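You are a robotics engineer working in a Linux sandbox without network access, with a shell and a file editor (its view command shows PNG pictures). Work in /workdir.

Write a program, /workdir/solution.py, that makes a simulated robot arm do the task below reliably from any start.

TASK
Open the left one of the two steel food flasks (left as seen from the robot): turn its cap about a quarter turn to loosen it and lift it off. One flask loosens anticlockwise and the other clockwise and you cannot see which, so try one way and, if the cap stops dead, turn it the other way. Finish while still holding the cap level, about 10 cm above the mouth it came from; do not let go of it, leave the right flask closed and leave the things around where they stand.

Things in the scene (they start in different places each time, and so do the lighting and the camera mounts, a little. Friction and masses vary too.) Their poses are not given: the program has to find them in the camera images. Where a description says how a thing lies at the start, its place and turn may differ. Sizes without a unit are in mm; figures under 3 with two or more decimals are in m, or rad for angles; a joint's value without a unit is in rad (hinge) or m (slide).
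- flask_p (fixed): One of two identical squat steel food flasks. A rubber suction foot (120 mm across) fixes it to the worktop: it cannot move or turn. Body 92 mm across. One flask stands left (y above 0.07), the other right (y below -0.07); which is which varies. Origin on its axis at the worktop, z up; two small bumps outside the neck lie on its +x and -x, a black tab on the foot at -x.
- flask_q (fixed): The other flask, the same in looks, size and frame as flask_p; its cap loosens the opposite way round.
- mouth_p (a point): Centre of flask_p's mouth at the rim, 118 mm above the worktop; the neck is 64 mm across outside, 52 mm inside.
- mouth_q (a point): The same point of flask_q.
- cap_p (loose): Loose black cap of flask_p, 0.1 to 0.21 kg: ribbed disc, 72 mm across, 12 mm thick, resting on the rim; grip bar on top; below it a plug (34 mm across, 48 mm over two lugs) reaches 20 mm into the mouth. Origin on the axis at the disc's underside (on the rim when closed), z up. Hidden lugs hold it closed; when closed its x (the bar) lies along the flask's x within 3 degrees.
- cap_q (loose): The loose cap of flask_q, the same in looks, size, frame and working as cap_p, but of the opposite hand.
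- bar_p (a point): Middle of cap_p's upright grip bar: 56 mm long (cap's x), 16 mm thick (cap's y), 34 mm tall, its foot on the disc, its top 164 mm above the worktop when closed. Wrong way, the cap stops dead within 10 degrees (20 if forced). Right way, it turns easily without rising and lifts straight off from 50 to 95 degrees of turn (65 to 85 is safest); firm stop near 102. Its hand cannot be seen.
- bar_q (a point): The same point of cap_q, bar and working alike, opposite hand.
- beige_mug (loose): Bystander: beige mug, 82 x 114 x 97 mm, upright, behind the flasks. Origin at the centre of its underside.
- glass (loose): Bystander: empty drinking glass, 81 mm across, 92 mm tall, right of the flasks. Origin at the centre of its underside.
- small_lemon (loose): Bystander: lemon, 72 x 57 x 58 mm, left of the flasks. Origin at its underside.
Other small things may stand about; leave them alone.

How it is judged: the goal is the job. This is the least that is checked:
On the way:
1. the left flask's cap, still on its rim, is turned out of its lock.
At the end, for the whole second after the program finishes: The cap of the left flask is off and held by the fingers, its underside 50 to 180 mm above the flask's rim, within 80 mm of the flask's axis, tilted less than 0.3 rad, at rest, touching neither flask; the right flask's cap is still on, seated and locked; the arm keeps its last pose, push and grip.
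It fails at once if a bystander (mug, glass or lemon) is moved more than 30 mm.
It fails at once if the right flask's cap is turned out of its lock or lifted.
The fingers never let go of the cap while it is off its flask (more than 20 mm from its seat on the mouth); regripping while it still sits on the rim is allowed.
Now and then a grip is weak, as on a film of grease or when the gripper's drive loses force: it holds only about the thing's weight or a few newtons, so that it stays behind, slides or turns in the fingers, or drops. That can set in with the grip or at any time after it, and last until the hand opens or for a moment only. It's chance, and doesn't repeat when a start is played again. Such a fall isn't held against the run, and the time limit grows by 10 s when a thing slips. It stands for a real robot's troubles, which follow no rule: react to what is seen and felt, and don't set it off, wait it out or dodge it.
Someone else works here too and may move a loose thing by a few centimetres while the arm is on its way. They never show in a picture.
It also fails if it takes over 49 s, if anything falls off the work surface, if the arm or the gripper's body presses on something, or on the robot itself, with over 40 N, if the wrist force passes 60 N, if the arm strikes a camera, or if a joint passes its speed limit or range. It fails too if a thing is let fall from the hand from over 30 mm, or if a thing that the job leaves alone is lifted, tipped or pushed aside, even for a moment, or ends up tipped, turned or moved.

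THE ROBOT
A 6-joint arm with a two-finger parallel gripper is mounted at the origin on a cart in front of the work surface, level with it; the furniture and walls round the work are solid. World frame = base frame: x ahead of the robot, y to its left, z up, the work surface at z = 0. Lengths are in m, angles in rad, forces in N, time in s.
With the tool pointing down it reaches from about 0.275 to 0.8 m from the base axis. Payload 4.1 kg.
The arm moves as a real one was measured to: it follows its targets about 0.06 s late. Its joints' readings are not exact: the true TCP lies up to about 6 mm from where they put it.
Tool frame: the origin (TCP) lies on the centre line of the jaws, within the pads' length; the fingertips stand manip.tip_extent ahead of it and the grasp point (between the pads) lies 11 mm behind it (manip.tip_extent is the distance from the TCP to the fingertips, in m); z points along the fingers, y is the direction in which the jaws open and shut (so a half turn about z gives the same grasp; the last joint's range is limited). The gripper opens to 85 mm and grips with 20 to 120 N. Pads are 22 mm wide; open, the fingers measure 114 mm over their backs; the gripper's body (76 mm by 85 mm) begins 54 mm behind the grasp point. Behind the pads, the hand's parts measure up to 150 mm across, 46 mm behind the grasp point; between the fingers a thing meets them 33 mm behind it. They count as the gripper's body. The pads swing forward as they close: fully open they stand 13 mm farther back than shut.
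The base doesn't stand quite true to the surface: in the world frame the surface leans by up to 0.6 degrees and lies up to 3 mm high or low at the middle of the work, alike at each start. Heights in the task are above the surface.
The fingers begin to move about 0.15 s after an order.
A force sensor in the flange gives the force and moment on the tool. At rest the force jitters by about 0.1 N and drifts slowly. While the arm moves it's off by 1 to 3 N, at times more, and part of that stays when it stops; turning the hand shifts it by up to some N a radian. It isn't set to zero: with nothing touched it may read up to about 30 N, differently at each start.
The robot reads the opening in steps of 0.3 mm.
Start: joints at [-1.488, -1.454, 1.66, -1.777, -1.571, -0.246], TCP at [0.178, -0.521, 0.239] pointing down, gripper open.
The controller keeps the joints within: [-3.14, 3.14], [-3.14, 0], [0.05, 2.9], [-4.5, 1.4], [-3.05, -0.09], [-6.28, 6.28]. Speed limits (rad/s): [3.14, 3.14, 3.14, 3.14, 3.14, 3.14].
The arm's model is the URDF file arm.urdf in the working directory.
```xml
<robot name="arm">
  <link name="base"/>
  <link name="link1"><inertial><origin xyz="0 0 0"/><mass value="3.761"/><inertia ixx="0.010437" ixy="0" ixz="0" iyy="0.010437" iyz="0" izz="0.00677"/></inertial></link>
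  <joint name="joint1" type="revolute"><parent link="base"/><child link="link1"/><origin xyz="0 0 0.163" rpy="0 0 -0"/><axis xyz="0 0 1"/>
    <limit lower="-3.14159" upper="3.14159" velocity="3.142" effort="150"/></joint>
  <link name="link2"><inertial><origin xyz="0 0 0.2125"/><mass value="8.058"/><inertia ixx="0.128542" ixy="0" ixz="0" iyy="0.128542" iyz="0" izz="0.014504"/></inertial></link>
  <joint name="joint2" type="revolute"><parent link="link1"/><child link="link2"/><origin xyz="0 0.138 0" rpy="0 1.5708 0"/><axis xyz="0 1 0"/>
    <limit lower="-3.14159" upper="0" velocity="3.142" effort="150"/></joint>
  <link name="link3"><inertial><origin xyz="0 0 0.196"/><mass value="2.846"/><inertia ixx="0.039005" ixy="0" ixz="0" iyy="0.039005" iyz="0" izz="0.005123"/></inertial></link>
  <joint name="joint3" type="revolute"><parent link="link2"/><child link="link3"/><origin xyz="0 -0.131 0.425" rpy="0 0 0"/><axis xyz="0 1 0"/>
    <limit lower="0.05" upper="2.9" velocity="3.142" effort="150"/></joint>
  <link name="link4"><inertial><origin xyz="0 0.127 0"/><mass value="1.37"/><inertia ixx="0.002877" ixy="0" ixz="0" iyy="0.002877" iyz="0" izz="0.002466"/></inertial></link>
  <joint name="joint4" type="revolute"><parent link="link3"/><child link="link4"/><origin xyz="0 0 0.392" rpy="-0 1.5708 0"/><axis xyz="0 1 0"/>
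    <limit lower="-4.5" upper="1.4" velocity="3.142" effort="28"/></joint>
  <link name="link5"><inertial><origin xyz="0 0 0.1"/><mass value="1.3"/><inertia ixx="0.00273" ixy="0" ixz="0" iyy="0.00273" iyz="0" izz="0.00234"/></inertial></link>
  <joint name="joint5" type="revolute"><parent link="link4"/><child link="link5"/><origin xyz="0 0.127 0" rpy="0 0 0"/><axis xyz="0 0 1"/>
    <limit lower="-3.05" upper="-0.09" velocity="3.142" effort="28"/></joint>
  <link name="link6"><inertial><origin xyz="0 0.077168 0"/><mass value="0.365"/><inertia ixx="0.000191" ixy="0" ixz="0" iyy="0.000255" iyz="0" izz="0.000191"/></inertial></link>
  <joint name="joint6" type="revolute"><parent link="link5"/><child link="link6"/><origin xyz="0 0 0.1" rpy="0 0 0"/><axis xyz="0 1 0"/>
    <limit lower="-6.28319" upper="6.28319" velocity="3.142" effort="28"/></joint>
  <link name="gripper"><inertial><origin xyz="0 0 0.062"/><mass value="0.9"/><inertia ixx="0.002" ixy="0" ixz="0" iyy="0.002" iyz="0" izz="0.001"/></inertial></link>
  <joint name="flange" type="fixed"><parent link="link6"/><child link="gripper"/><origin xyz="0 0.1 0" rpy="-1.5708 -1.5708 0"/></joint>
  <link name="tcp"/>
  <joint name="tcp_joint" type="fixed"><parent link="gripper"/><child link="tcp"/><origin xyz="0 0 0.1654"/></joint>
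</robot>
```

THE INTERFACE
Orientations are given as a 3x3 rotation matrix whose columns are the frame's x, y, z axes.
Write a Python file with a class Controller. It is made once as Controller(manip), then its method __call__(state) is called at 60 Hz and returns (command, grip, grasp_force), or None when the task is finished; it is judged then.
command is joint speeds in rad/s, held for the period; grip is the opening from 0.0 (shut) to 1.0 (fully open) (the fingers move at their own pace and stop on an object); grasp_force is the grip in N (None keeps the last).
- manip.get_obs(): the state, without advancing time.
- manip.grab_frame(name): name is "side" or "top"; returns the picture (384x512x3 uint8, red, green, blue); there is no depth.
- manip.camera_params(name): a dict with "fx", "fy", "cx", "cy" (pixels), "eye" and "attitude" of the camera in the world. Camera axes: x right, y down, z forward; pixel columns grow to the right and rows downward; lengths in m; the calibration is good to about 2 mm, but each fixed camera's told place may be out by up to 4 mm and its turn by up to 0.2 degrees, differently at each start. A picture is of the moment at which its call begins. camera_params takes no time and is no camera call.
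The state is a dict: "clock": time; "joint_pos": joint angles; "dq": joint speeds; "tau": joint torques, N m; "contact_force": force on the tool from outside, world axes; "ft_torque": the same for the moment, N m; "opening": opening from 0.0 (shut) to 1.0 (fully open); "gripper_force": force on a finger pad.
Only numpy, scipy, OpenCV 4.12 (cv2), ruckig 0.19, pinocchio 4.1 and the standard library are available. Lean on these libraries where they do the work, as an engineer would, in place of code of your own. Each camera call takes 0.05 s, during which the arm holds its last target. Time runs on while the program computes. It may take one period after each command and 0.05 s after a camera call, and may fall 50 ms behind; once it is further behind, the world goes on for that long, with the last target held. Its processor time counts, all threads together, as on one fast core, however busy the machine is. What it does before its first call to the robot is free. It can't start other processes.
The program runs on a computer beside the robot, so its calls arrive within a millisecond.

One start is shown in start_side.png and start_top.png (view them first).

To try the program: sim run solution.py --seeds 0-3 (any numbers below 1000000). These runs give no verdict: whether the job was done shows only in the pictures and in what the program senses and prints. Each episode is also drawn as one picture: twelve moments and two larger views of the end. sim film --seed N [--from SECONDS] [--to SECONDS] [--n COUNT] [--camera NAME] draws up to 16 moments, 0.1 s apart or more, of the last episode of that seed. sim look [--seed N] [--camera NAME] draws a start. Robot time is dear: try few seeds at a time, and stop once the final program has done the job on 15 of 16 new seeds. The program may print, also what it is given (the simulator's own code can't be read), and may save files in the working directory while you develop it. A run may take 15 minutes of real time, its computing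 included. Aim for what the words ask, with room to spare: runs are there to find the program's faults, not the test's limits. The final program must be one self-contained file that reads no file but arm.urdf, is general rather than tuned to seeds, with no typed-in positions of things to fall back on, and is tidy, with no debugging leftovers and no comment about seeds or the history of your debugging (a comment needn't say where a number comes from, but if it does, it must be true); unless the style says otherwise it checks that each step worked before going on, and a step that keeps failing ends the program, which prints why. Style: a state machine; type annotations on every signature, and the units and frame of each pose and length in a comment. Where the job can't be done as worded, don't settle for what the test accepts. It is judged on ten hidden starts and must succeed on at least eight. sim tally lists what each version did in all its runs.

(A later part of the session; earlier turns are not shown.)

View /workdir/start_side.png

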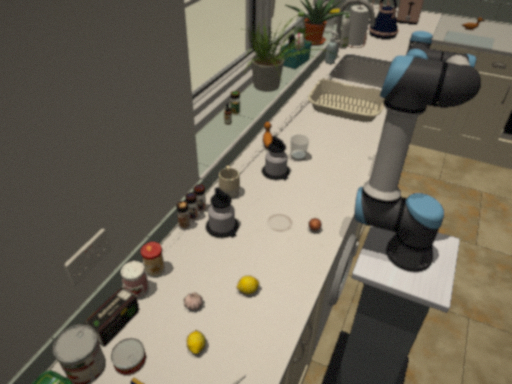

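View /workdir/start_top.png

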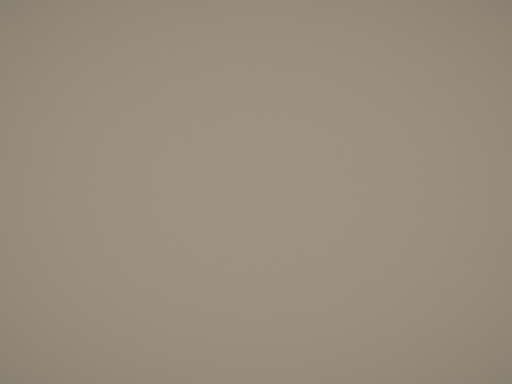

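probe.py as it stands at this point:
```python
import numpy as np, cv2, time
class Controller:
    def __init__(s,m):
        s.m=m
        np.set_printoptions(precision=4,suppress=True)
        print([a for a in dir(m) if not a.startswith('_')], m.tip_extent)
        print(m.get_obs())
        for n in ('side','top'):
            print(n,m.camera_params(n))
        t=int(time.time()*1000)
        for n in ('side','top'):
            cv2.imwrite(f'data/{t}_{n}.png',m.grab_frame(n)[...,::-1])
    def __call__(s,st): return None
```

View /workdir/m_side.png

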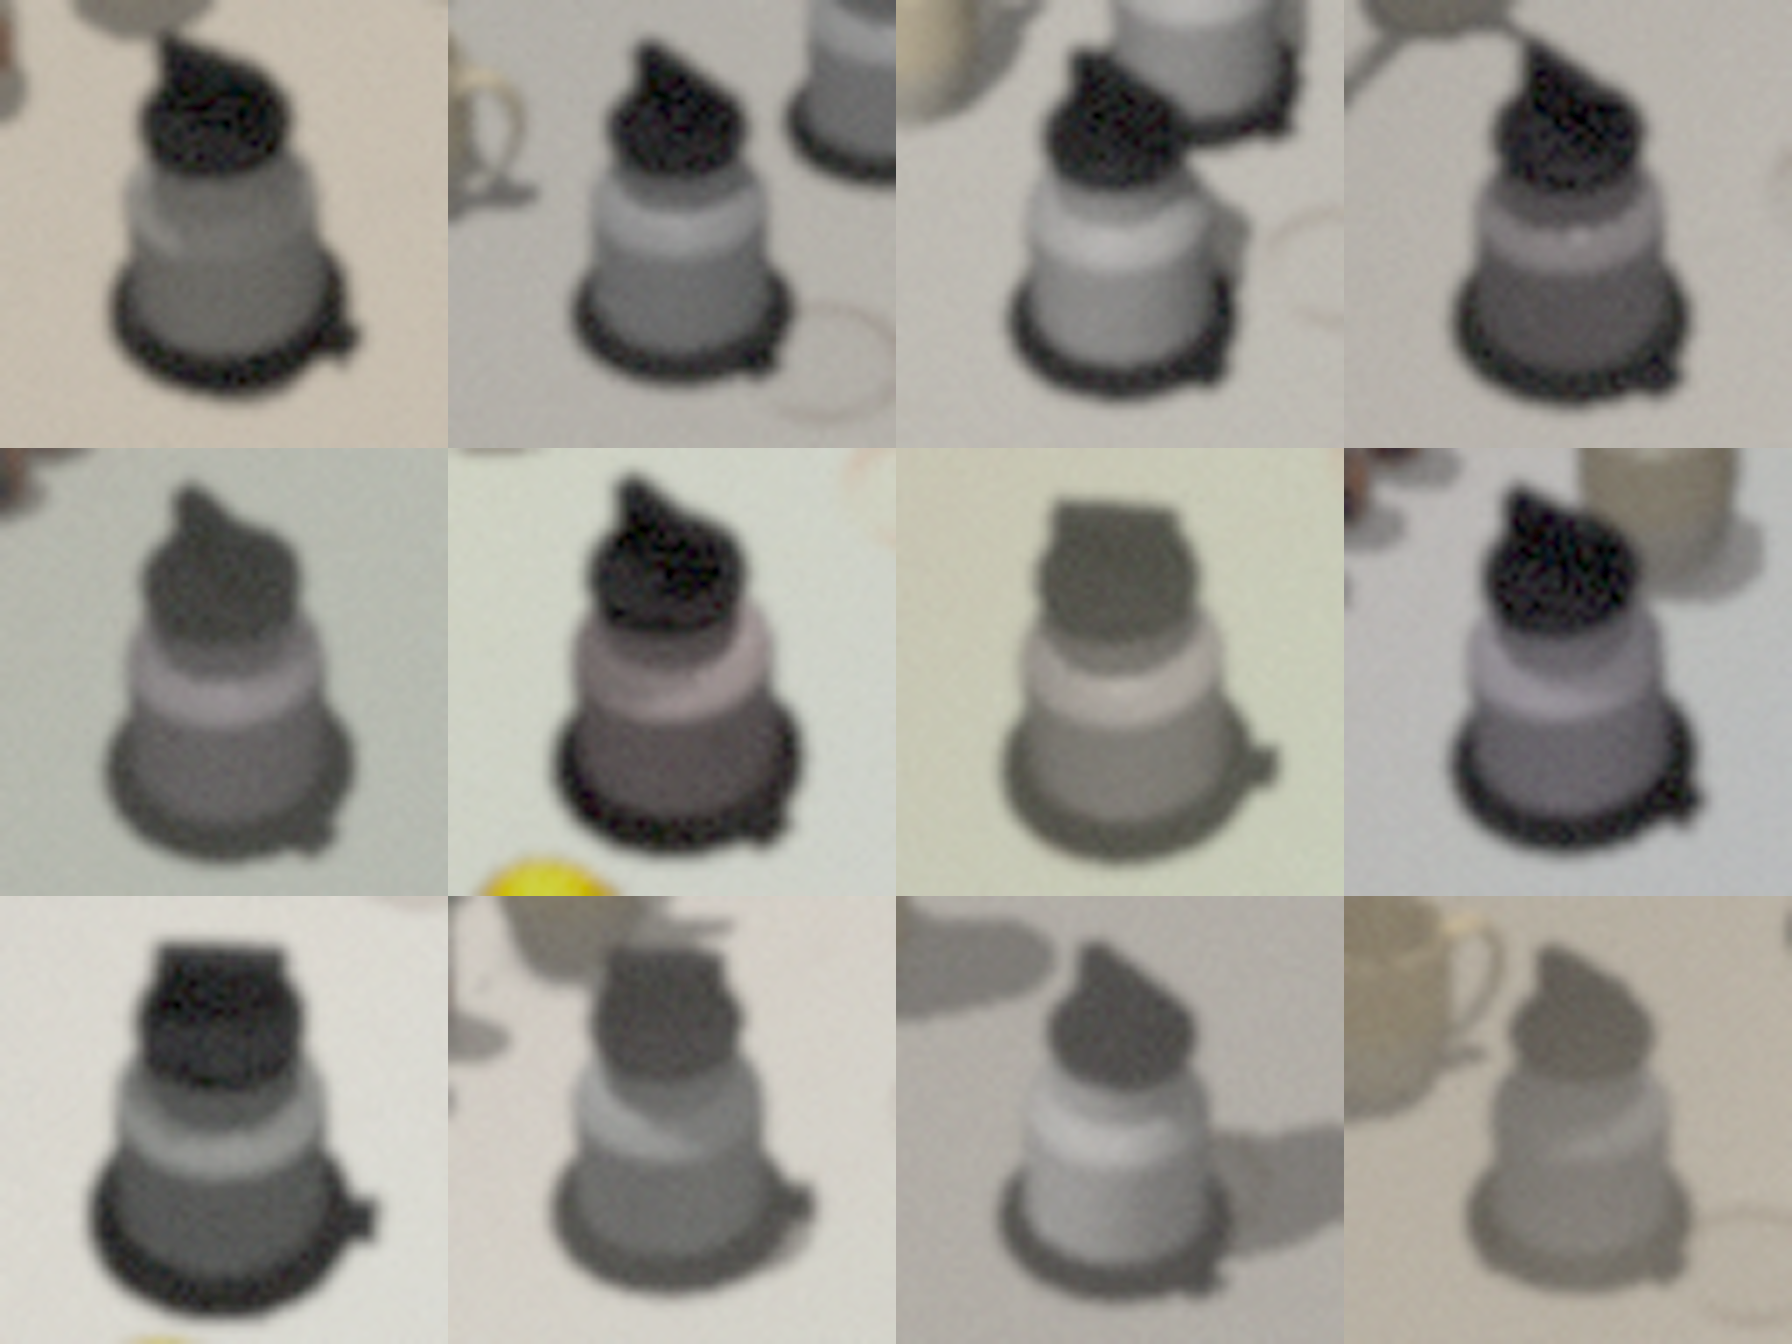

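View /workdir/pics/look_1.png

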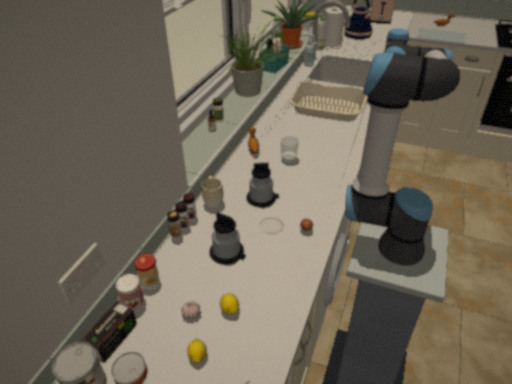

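```bash
cd /workdir; rm data/*; cat > probe.py <<'E'
import numpy as np, time
class Controller:
    def __init__(s,m):
        c=m.camera_params('side')
        F=np.array([m.grab_frame('side') for _ in range(6)])
        n=f"{c['eye'][0]:.4f}_{c['eye'][1]:.4f}"
        np.savez(f'data/{n}.npz',F=F,**c); print(n)
    def __call__(s,st): return None
E
sim run probe.py --seeds 0-23 | grep -E "^seed|^    [0-9]" | paste - - | awk '{gsub(":","",$2); print $2,$6}' | while read s n; do mv data/$n.npz data/s$(printf %02d $s).npz; done; ls data; sim tally
python -c "
import numpy as np,cv2
I=[]
for s in range(12,24):
    d=np.load(f'data/s{s:02d}.npz');F=d['F'].astype(float);print(F.std(0,ddof=1).mean(), F.mean((1,2,3)).round(1));I.append(F.mean(0)[...,::-1].astype(np.uint8))
cv2.imwrite(f'm_side.png',np.vstack([np.hstack(I[i*4:i*4+4]) for i in range(3)]))
"
```

View /workdir/m_side.png

```text
s00.npz
s01.npz
s02.npz
s03.npz
s04.npz
s05.npz
s06.npz
s07.npz
s08.npz
s09.npz
s10.npz
s11.npz
s12.npz
s13.npz
s14.npz
s15.npz
s16.npz
s17.npz
s18.npz
s19.npz
s20.npz
s21.npz
s22.npz
s23.npz
version 1, probe.py: 14 runs, on seeds 0-13; peak wrist force 0 N, highest fall 0 mm, largest shift of a thing to be left alone 0 mm
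version 2, probe.py: 24 runs, on seeds 0-23; peak wrist force 0 N, highest fall 0 mm, largest shift of a thing to be left alone 0 mm
The program as it stands hasn't run.
1.8234022230950941 [103.6 103.6 103.6 103.6 103.6 103.6]
1.7625010492107964 [105.6 105.6 105.6 105.6 105.6 105.6]
1.8399087950709827 [92.7 92.7 92.7 92.7 92.7 92.6]
1.9173756462552949 [90.2 90.2 90.2 90.2 90.2 90.2]
1.923520790732547 [91.1 91.1 91.1 91.1 91.1 91.1]
1.8647985064791759 [91.2 91.2 91.2 91.2 91.2 91.2]
1.80550670411939 [97.7 97.7 97.7 97.7 97.7 97.7]
1.8839023855173673 [88.4 88.4 88.4 88.4 88.4 88.4]
1.730778909728993 [107.5 107.5 107.5 107.5 107.5 107.5]
1.8051070745779927 [107.5 107.5 107.5 107.5 107.5 107.5]
1.8274731983033854 [91.2 91.1 91.1 91.1 91.1 91.1]
1.8105160572405596 [93.4 93.4 93.4 93.4 93.4 93.4]
```

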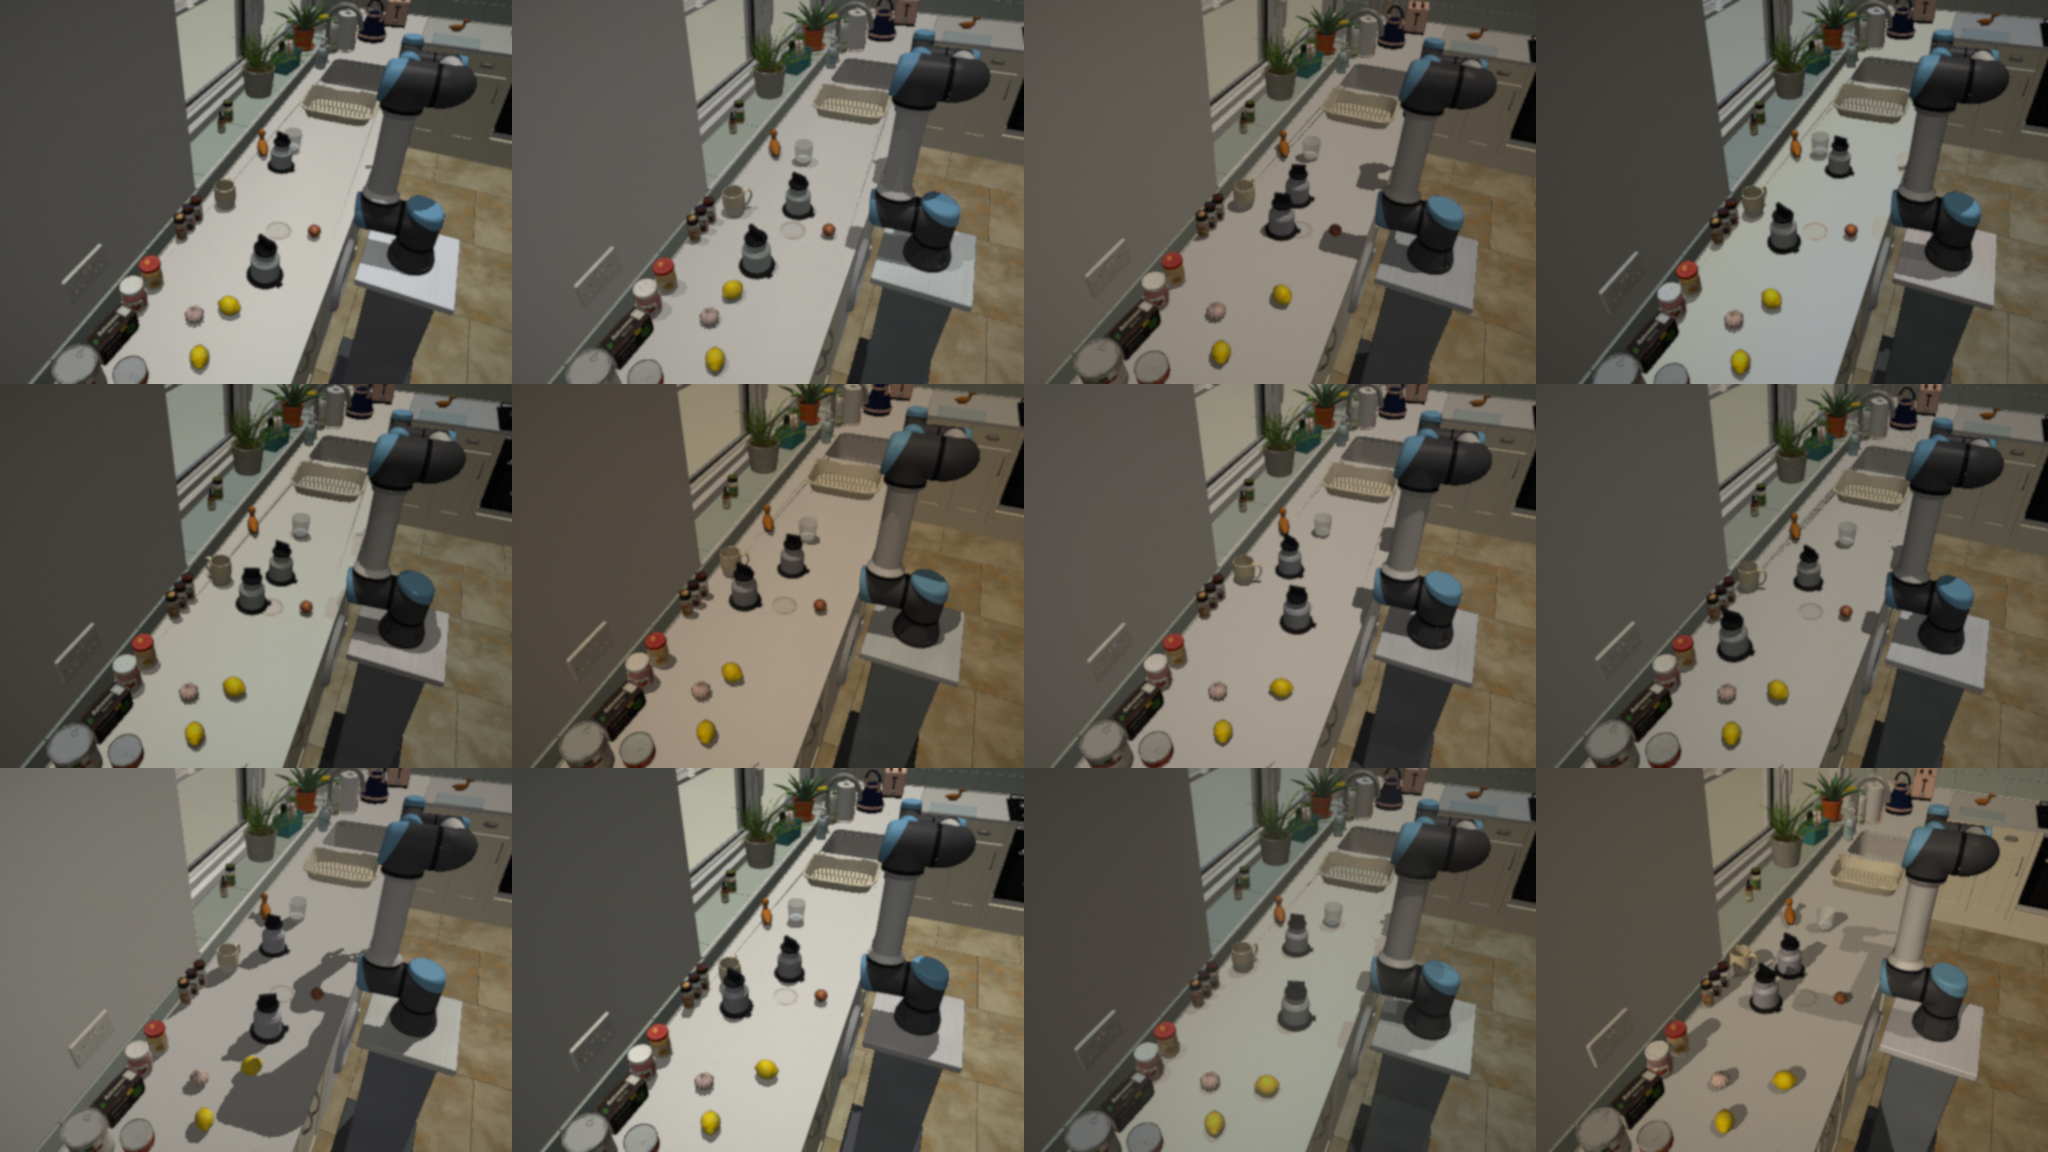

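```bash
cd /workdir; cat > vis.py <<'E'
import numpy as np, cv2, time, glob
from scipy.optimize import least_squares
def project(c,P):
    p=(P-c['eye'])@c['attitude']
    return np.stack([c['fx']*p[...,0]/p[...,2]+c['cx'],c['fy']*p[...,1]/p[...,2]+c['cy']],-1)
def ring(r,z,n=24):
    a=np.arange(n)*2*np.pi/n
    return np.c_[r*np.cos(a),r*np.sin(a),np.full(n,z)]
def cone(r0,z0,r1,z1): return np.r_[ring(r0,z0),ring(r1,z1)]
def box(x0,x1,w,z0,z1): return np.array([(x,y,z) for x in(x0,x1) for y in(-w/2,w/2) for z in(z0,z1)])
G=dict(fh=.008,fr=.058,bz=.012,bh=.085,sh=.098,tx=.074,tw=.018,th=.008,blur=1.0)
def parts(g):
    return [(0,cone(.06,0,g['fr'],g['fh'])),(0,box(-g['tx'],-.05,g['tw'],0,g['th'])),
      (1,cone(.046,g['bz'],.046,g['bh'])),(2,cone(.046,g['bh'],.032,g['sh'])),(3,cone(.032,g['sh'],.032,.118)),
      (4,cone(.036,.118,.036,.130)),(4,box(-.028,.028,.016,.13,.164))]
def Rz(a): return np.array([[np.cos(a),-np.sin(a),0],[np.sin(a),np.cos(a),0],[0,0,1]])
def cover(uv,px):
    h=uv[cv2.convexHull(uv.astype(np.float32),returnPoints=False)[:,0]]
    e=np.roll(h,-1,0)-h; n=np.c_[e[:,1],-e[:,0]]/np.linalg.norm(e,axis=1)[:,None]
    d=(n.astype(np.float32)@px-(n*h).sum(1).astype(np.float32)[:,None]).max(0)
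    return np.clip(.5-d,0,1)
def layers(c,p,roi,g,P=None):
    u0,v0,w,h=roi
    px=np.mgrid[:h,:w][::-1].reshape(2,-1).astype(np.float32)
    L=np.zeros((5,h*w),np.float32)
    for k,V in P or parts(g):
        cv=cover(project(c,V@Rz(p[2]).T+[p[0],p[1],0])-[u0,v0],px)
        L*=1-cv; L[k]+=cv
    return np.array([cv2.GaussianBlur(l.reshape(h,w),(0,0),g['blur']) for l in L])
def coarse(c,I):
    X,Y=np.meshgrid(np.arange(.25,.82,.005),np.arange(-.5,.5,.005))
    B=np.stack([X,Y,0*X],-1)
    t=c['eye'][:2]-B[...,:2]; t/=np.linalg.norm(t,axis=-1,keepdims=True)
    az=np.arctan2(t[...,1],t[...,0])
    I=np.log(I+5).astype(np.float32)
    def S(r,angs,z):
        o=[]
        for a in np.radians(angs):
            uv=project(c,B+np.stack([r*np.cos(az+a),r*np.sin(az+a),z+0*az],-1)).astype(np.float32)
            o.append(cv2.remap(I,uv[...,0],uv[...,1],cv2.INTER_LINEAR,borderMode=cv2.BORDER_REPLICATE))
        return np.array(o)
    A=[-90,-60,-30,0,30,60,90]
    foot=S(.054,A,.006); out=S(.076,A,0); 
    cap=np.r_[S(.025,[-120,-60,0,60,120],.13),S(0,[0],.15)]
    steel=np.r_[S(.046,[-40,0,40],.05),S(.042,[-50,0,50],.09)]
    capout=S(.05,[-110,-90,90,110],.13)
    dark=np.r_[foot,cap]
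    k=dark.mean(0)
    sc=np.minimum(np.minimum(np.sort(out-foot,0)[1],np.median(capout,0)-cap.max(0)),2*(steel.mean(0)-k))-dark.std(0)
    res=[]
    for i in range(4):
        j=np.unravel_index(sc.argmax(),sc.shape); res.append((X[j],Y[j],sc[j]))
        sc[np.hypot(X-X[j],Y-Y[j])<.1]=-9
    return res
class Fit:
    def __init__(s,c,I,xy,g):
        s.c=c;s.g=g
        u,v=project(c,np.array([*xy,.065])).round().astype(int)
        s.roi=(u-30,v-34,60,68); s.I=I[v-34:v+34,u-30:u+30]
        s.prep([*xy,0],True)
    def prep(s,p,anyyaw=False):
        P=parts(s.g)
        if anyyaw: P[-1]=(4,cone(.028,.13,.028,.164))
        a=layers(s.c,p,s.roi,s.g,P).sum(0)
        out=(cv2.dilate(a,np.ones((3,3)))<.05).astype(np.float32)
        s.bg=cv2.GaussianBlur(s.I*out,(0,0),2,)/(cv2.GaussianBlur(out,(0,0),2)+1e-6)
        s.m=cv2.dilate(a,np.ones((3,3)))>.05
        s.sc=np.median(s.I[out>0])-np.percentile(s.I[s.m],5)
    def res(s,p,g=None,img=False):
        L=layers(s.c,p,s.roi,g or s.g); y=s.I-(1-L.sum(0))*s.bg
        A=L[:,s.m].T.astype(float); y=y[s.m]
        k=np.linalg.solve(A.T@A+1e-6*np.eye(5),A.T@y)
        if img: return (1-L.sum(0))*s.bg+np.tensordot(k,L,1)
        return (A@k-y)/s.sc
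    def solve(s,p):
        r=least_squares(s.res,p,jac=s.jac,x_scale=[.002,.002,.1],loss='soft_l1',f_scale=.05,max_nfev=12,xtol=1e-4,ftol=1e-4)
        return r.x,r.cost/s.m.sum()
    def jac(s,p):
        r=s.res(p); return np.array([(s.res(p+d)-r)/d.sum() for d in np.diag([2e-4,2e-4,.01])]).T
def find(c,I,xy,g):
    f=Fit(c,I,xy,g); p=np.array([*xy,0.])
    for it in range(2):
        ys=np.radians(np.arange(-180,180,12))
        cs=[np.abs(f.res([p[0],p[1],y])).mean() for y in ys]
        p[2]=ys[np.argmin(cs)]
        p,cost=f.solve(p); f.prep(p,it==0)
    p,cost=f.solve(p)
    return f,p,cost
def load(n):
    d=dict(np.load(n)); return d,d['F'].mean((0,3)).astype(np.float32)
if __name__=='__main__':
    import json,os
    if os.path.exists('G.json'): G=json.load(open('G.json'))
    T=[]
    for n in sorted(glob.glob('data/s*.npz')):
        c,I=load(n); t=time.process_time(); r=coarse(c,I); t1=time.process_time()
        l=max([a for a in r if a[1]>.04],key=lambda a:a[2])
        f,p,cost=find(c,I,l[:2],G)
        print(n,np.round(r,2).tolist(),p[:2].round(4),np.degrees(p[2]).round(1),round(cost*1e3,2),round(t1-t,2),round(time.process_time()-t1,2))
        m=f.res(p,img=True);T.append(cv2.resize(np.hstack([f.I,np.clip(128+3*(f.I-m)*f.m,0,255)]),None,fx=4,fy=4,interpolation=cv2.INTER_NEAREST))
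    cv2.imwrite('m.png',np.vstack([np.hstack(T[i:i+4]) for i in range(0,24,4)]))
E
OMP_NUM_THREADS=1 python vis.py
```

View /workdir/m.png

```text
data/s00.npz [[0.48, -0.14, 1.05], [0.53, 0.05, 0.78], [0.34, -0.16, -0.0], [0.37, -0.36, -0.0]] [0.5272 0.0502] 145.9 2.17 0.05 0.23
data/s01.npz [[0.54, -0.09, 1.12], [0.55, 0.22, 1.08], [0.4, -0.07, -0.0], [0.33, -0.18, -0.0]] [0.547 0.223] 152.3 1.94 0.04 0.25
data/s02.npz [[0.55, 0.14, 1.02], [0.59, -0.04, 0.2], [0.37, -0.32, -0.0], [0.42, -0.22, -0.0]] [0.5453 0.1347] 149.3 2.53 0.04 0.23
data/s03.npz [[0.54, 0.19, 1.14], [0.42, -0.16, 1.03], [0.3, 0.3, -0.0], [0.35, -0.38, -0.01]] [0.5414 0.1901] -19.7 1.81 0.05 0.34
data/s04.npz [[0.55, 0.29, 0.9], [0.6, -0.19, 0.82], [0.38, -0.24, -0.0], [0.42, -0.35, -0.0]] [0.5438 0.2849] 150.8 1.86 0.05 0.32
data/s05.npz [[0.44, -0.12, 1.09], [0.5, 0.27, 1.07], [0.35, -0.29, -0.0], [0.35, 0.25, -0.0]] [0.4973 0.2658] 149.2 2.24 0.05 0.26
data/s06.npz [[0.56, 0.27, 1.09], [0.7, -0.07, 0.65], [0.37, 0.28, -0.0], [0.36, -0.11, -0.0]] [0.556  0.2685] -8.6 1.93 0.04 0.25
data/s07.npz [[0.44, 0.31, 1.25], [0.56, -0.2, 0.36], [0.38, -0.21, -0.0], [0.31, 0.23, -0.01]] [0.4384 0.3094] 20.5 2.15 0.03 0.23
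data/s08.npz [[0.51, 0.28, 0.95], [0.49, -0.09, 0.84], [0.34, -0.14, -0.0], [0.36, -0.25, -0.0]] [0.5061 0.2839] 18.1 1.6 0.04 0.26
data/s09.npz [[0.56, 0.19, 0.93], [0.5, -0.22, 0.79], [0.39, 0.3, -0.0], [0.32, -0.17, -0.0]] [0.5614 0.1879] 23.1 1.79 0.04 0.27
data/s10.npz [[0.48, -0.24, 0.77], [0.55, 0.06, 0.46], [0.34, -0.32, -0.0], [0.32, -0.14, -0.0]] [0.5464 0.0606] -20.4 1.98 0.04 0.21
data/s11.npz [[0.48, 0.09, 0.76], [0.39, -0.19, 0.75], [0.7, 0.48, 0.05], [0.36, -0.48, -0.0]] [0.4796 0.089 ] -25.9 3.57 0.04 0.23
data/s12.npz [[0.42, 0.26, 1.19], [0.59, -0.33, 0.83], [0.33, -0.18, -0.01], [0.4, -0.27, -0.01]] [0.4177 0.2605] -21.6 2.1 0.04 0.26
data/s13.npz [[0.5, 0.25, 1.22], [0.47, -0.06, 1.12], [0.32, 0.3, -0.0], [0.33, -0.17, -0.01]] [0.4967 0.2483] 148.7 1.96 0.04 0.23
data/s14.npz [[0.52, 0.08, 1.21], [0.53, -0.1, 0.04], [0.58, 0.28, -0.0], [0.39, -0.21, -0.0]] [0.5137 0.0776] -144.6 2.1 0.04 0.24
data/s15.npz [[0.53, 0.14, 1.13], [0.48, -0.33, 0.84], [0.3, 0.3, -0.0], [0.32, -0.22, -0.0]] [0.528  0.1424] 147.8 1.97 0.04 0.28
data/s16.npz [[0.52, 0.06, 1.23], [0.48, -0.13, 0.84], [0.42, 0.31, -0.0], [0.53, 0.29, -0.0]] [0.5216 0.0554] 23.1 2.24 0.04 0.25
data/s17.npz [[0.59, 0.07, 0.98], [0.5, -0.17, 0.94], [0.3, 0.29, -0.0], [0.32, -0.14, -0.0]] [0.5927 0.07  ] -8.5 1.77 0.04 0.28
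data/s18.npz [[0.44, 0.13, 0.97], [0.57, -0.13, 0.82], [0.54, 0.24, -0.0], [0.38, -0.37, -0.0]] [0.4345 0.1289] 6.5 2.07 0.04 0.27
data/s19.npz [[0.62, 0.32, 1.12], [0.53, -0.1, 0.89], [0.31, 0.3, -0.0], [0.33, -0.14, -0.0]] [0.6178 0.3178] 1.2 2.26 0.04 0.27
data/s20.npz [[0.44, 0.23, 1.22], [0.58, -0.19, 0.72], [0.45, -0.5, -0.0], [0.6, 0.24, -0.0]] [0.4367 0.2271] 29.5 2.08 0.04 0.27
data/s21.npz [[0.59, 0.17, 1.09], [0.47, -0.07, 1.01], [0.37, -0.24, -0.0], [0.31, -0.13, -0.0]] [0.585  0.1667] 82.5 2.11 0.04 0.24
data/s22.npz [[0.41, 0.15, 0.88], [0.55, -0.22, 0.79], [0.36, -0.14, -0.0], [0.47, 0.35, -0.0]] [0.4096 0.1519] 22.0 1.38 0.03 0.24
data/s23.npz [[0.57, 0.13, 0.94], [0.56, -0.07, 0.22], [0.46, 0.32, -0.01], [0.37, 0.27, -0.01]] [0.5671 0.1294] -21.6 4.0 0.04 0.19
[ WARN:0@8.224] global loadsave.cpp:1063 imwrite_ Unsupported depth image for selected encoder is fallbacked to CV_8U.
```

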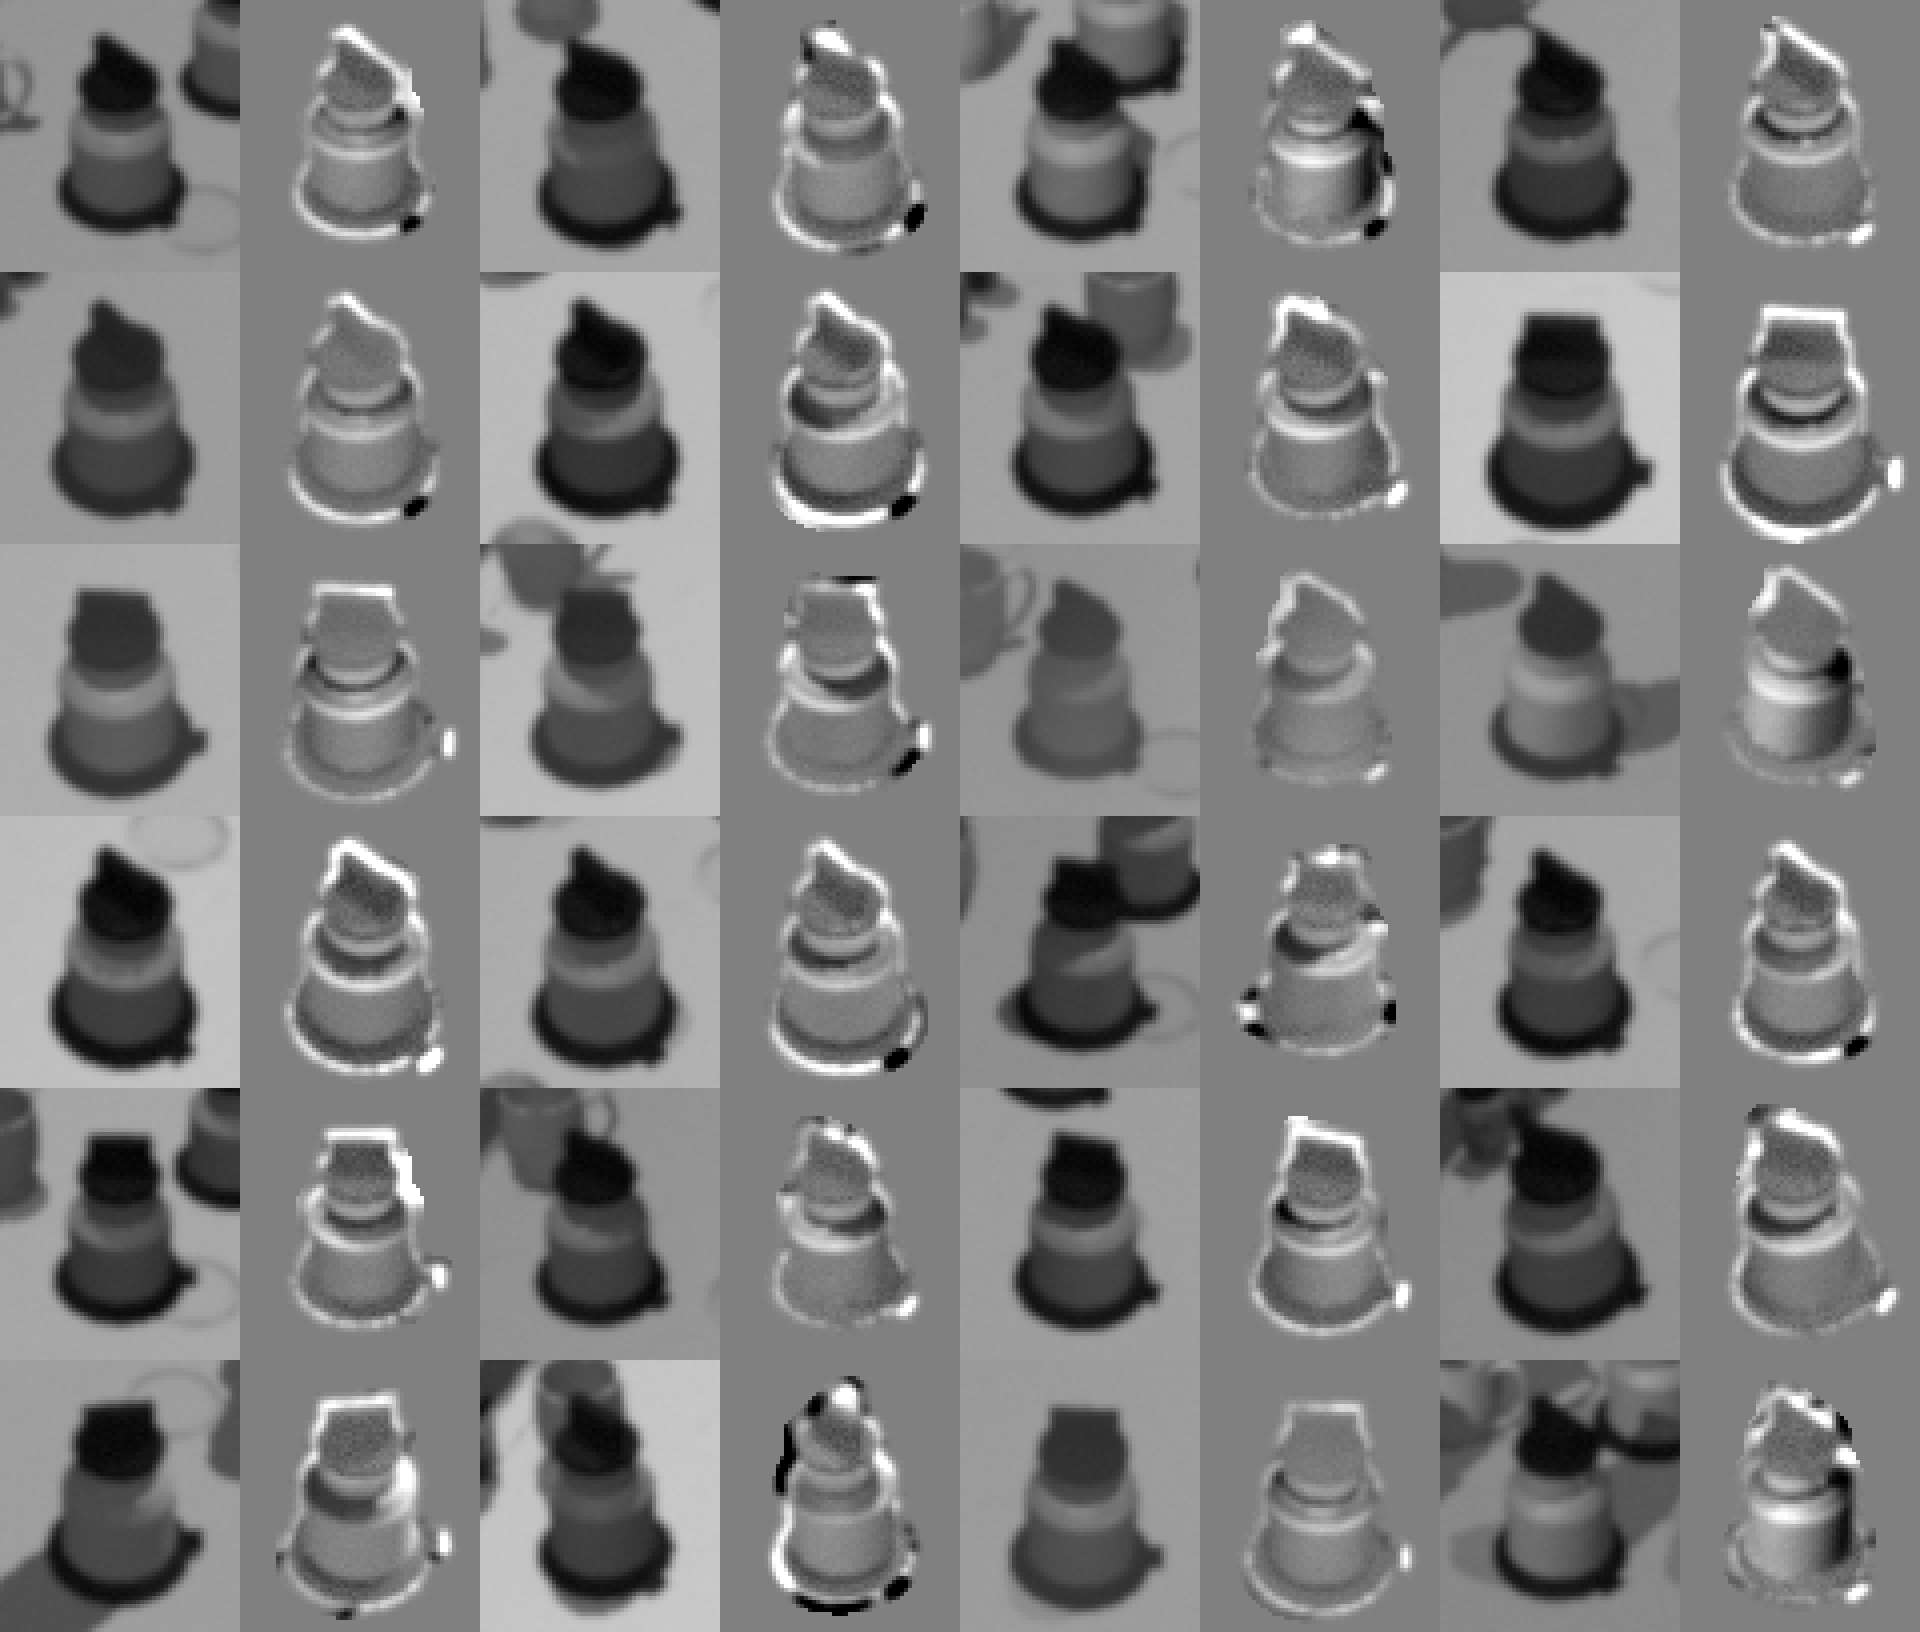

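```bash
cd /workdir; cat > calib.py <<'E'
from vis import *
import json
G.update(tx=.07)
D=[]
for s in (0,3,4,5,7,8,12,13,15,16,18,22):
    c,I=load(f'data/s{s:02d}.npz'); l=max([a for a in coarse(c,I) if a[1]>.04],key=lambda a:a[2])
    f,p,_=find(c,I,l[:2],G); p[2]=(p[2]+np.pi/2)%np.pi-np.pi/2; D.append((c,I,p))
for gam in (1,1.6,2.2):
    g=dict(G); K=list(g); F=[]
    for c,I,p in D:
        f=Fit(c,255*(I/255)**gam,p[:2],g); f.prep(p); F.append([f,p])
    for it in range(3):
        for e in F: e[0].g=g; e[1],_=e[0].solve(e[1])
        sc=np.array([1 if k=='blur' else .01 for k in K]); x0=np.array([g[k] for k in K])
        r=least_squares(lambda x:np.concatenate([f.res(p,dict(zip(K,x0+(x-1)*sc))) for f,p in F]),np.ones(len(K)),diff_step=.02,loss='soft_l1',f_scale=.05,max_nfev=10)
        g=dict(zip(K,x0+(r.x-1)*sc))
    print(gam,r.cost,{k:round(float(v),4) for k,v in g.items()})
    json.dump(g,open(f'G{gam}.json','w'))
E
OMP_NUM_THREADS=1 python calib.py
```

```text
1 31.079571875209965 {'fh': 0.0055, 'fr': 0.0582, 'bz': 0.0152, 'bh': 0.076, 'sh': 0.0918, 'tx': 0.0685, 'tw': 0.0156, 'th': 0.0108, 'blur': 1.0249}
1.6 20.439662697504605 {'fh': 0.0052, 'fr': 0.0597, 'bz': 0.0165, 'bh': 0.0774, 'sh': 0.0922, 'tx': 0.0691, 'tw': 0.0172, 'th': 0.0113, 'blur': 0.9823}
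2.2 15.417146562127648 {'fh': 0.0054, 'fr': 0.0606, 'bz': 0.0175, 'bh': 0.0788, 'sh': 0.0926, 'tx': 0.0694, 'tw': 0.0184, 'th': 0.0125, 'blur': 0.9326}
```

```bash
cd /workdir; echo '{"fh":0.006,"fr":0.06,"bz":0.017,"bh":0.079,"sh":0.093,"tx":0.07,"tw":0.018,"th":0.012,"blur":0.93}' > G.json
sed -i "s|f,p,cost=find(c,I,l\[:2\],G)|f,p,cost=find(c,255*(I/255)**2.2,l[:2],G)|; s|print(n,np.round(r,2).tolist(),|print(n,|; s|np.hstack(\[f.I,np.clip(128+3\*(f.I-m)\*f.m,0,255)\])|np.hstack([255*(f.I/255)**.45,np.clip(128+400*(f.I-m)/f.sc*f.m,0,255)]).astype(np.uint8)|" vis.py; OMP_NUM_THREADS=1 python vis.py
```

View /workdir/m.png

```text
data/s00.npz [0.5276 0.0497] -27.9 0.96 0.04 0.33
data/s01.npz [0.5466 0.2241] -5.3 0.75 0.04 0.24
data/s02.npz [0.5456 0.1363] -22.8 2.08 0.04 0.19
data/s03.npz [0.5409 0.1912] -19.0 0.51 0.05 0.25
data/s04.npz [0.5444 0.2841] -23.6 0.67 0.04 0.2
data/s05.npz [0.4982 0.2646] -26.0 0.76 0.04 0.24
data/s06.npz [0.5553 0.2702] -7.6 0.81 0.04 0.23
data/s07.npz [0.4383 0.3095] 18.9 0.64 0.04 0.31
data/s08.npz [0.5058 0.2846] 16.9 0.73 0.05 0.25
data/s09.npz [0.5605 0.1895] 23.1 1.06 0.04 0.27
data/s10.npz [0.5459 0.0617] -19.9 1.32 0.04 0.21
data/s11.npz [0.479  0.0906] -24.5 3.51 0.04 0.21
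data/s12.npz [0.4176 0.2611] -21.8 0.55 0.04 0.23
data/s13.npz [0.4972 0.2479] -27.5 0.64 0.04 0.22
data/s14.npz [0.5138 0.0804] 14.8 1.36 0.04 0.19
data/s15.npz [0.5282 0.1427] -26.0 0.53 0.04 0.22
data/s16.npz [0.5213 0.0568] 23.0 0.93 0.04 0.21
data/s17.npz [0.5914 0.0718] -6.9 0.91 0.04 0.23
data/s18.npz [0.4343 0.1294] 5.2 0.77 0.04 0.25
data/s19.npz [0.6163 0.3192] 1.8 0.87 0.04 0.21
data/s20.npz [0.4363 0.2277] 28.6 1.29 0.04 0.29
data/s21.npz [0.5826 0.1684] -92.0 1.73 0.04 0.21
data/s22.npz [0.4094 0.1518] 20.1 0.63 0.03 0.24
data/s23.npz [0.5665 0.1319] -19.7 4.94 0.04 0.22
```

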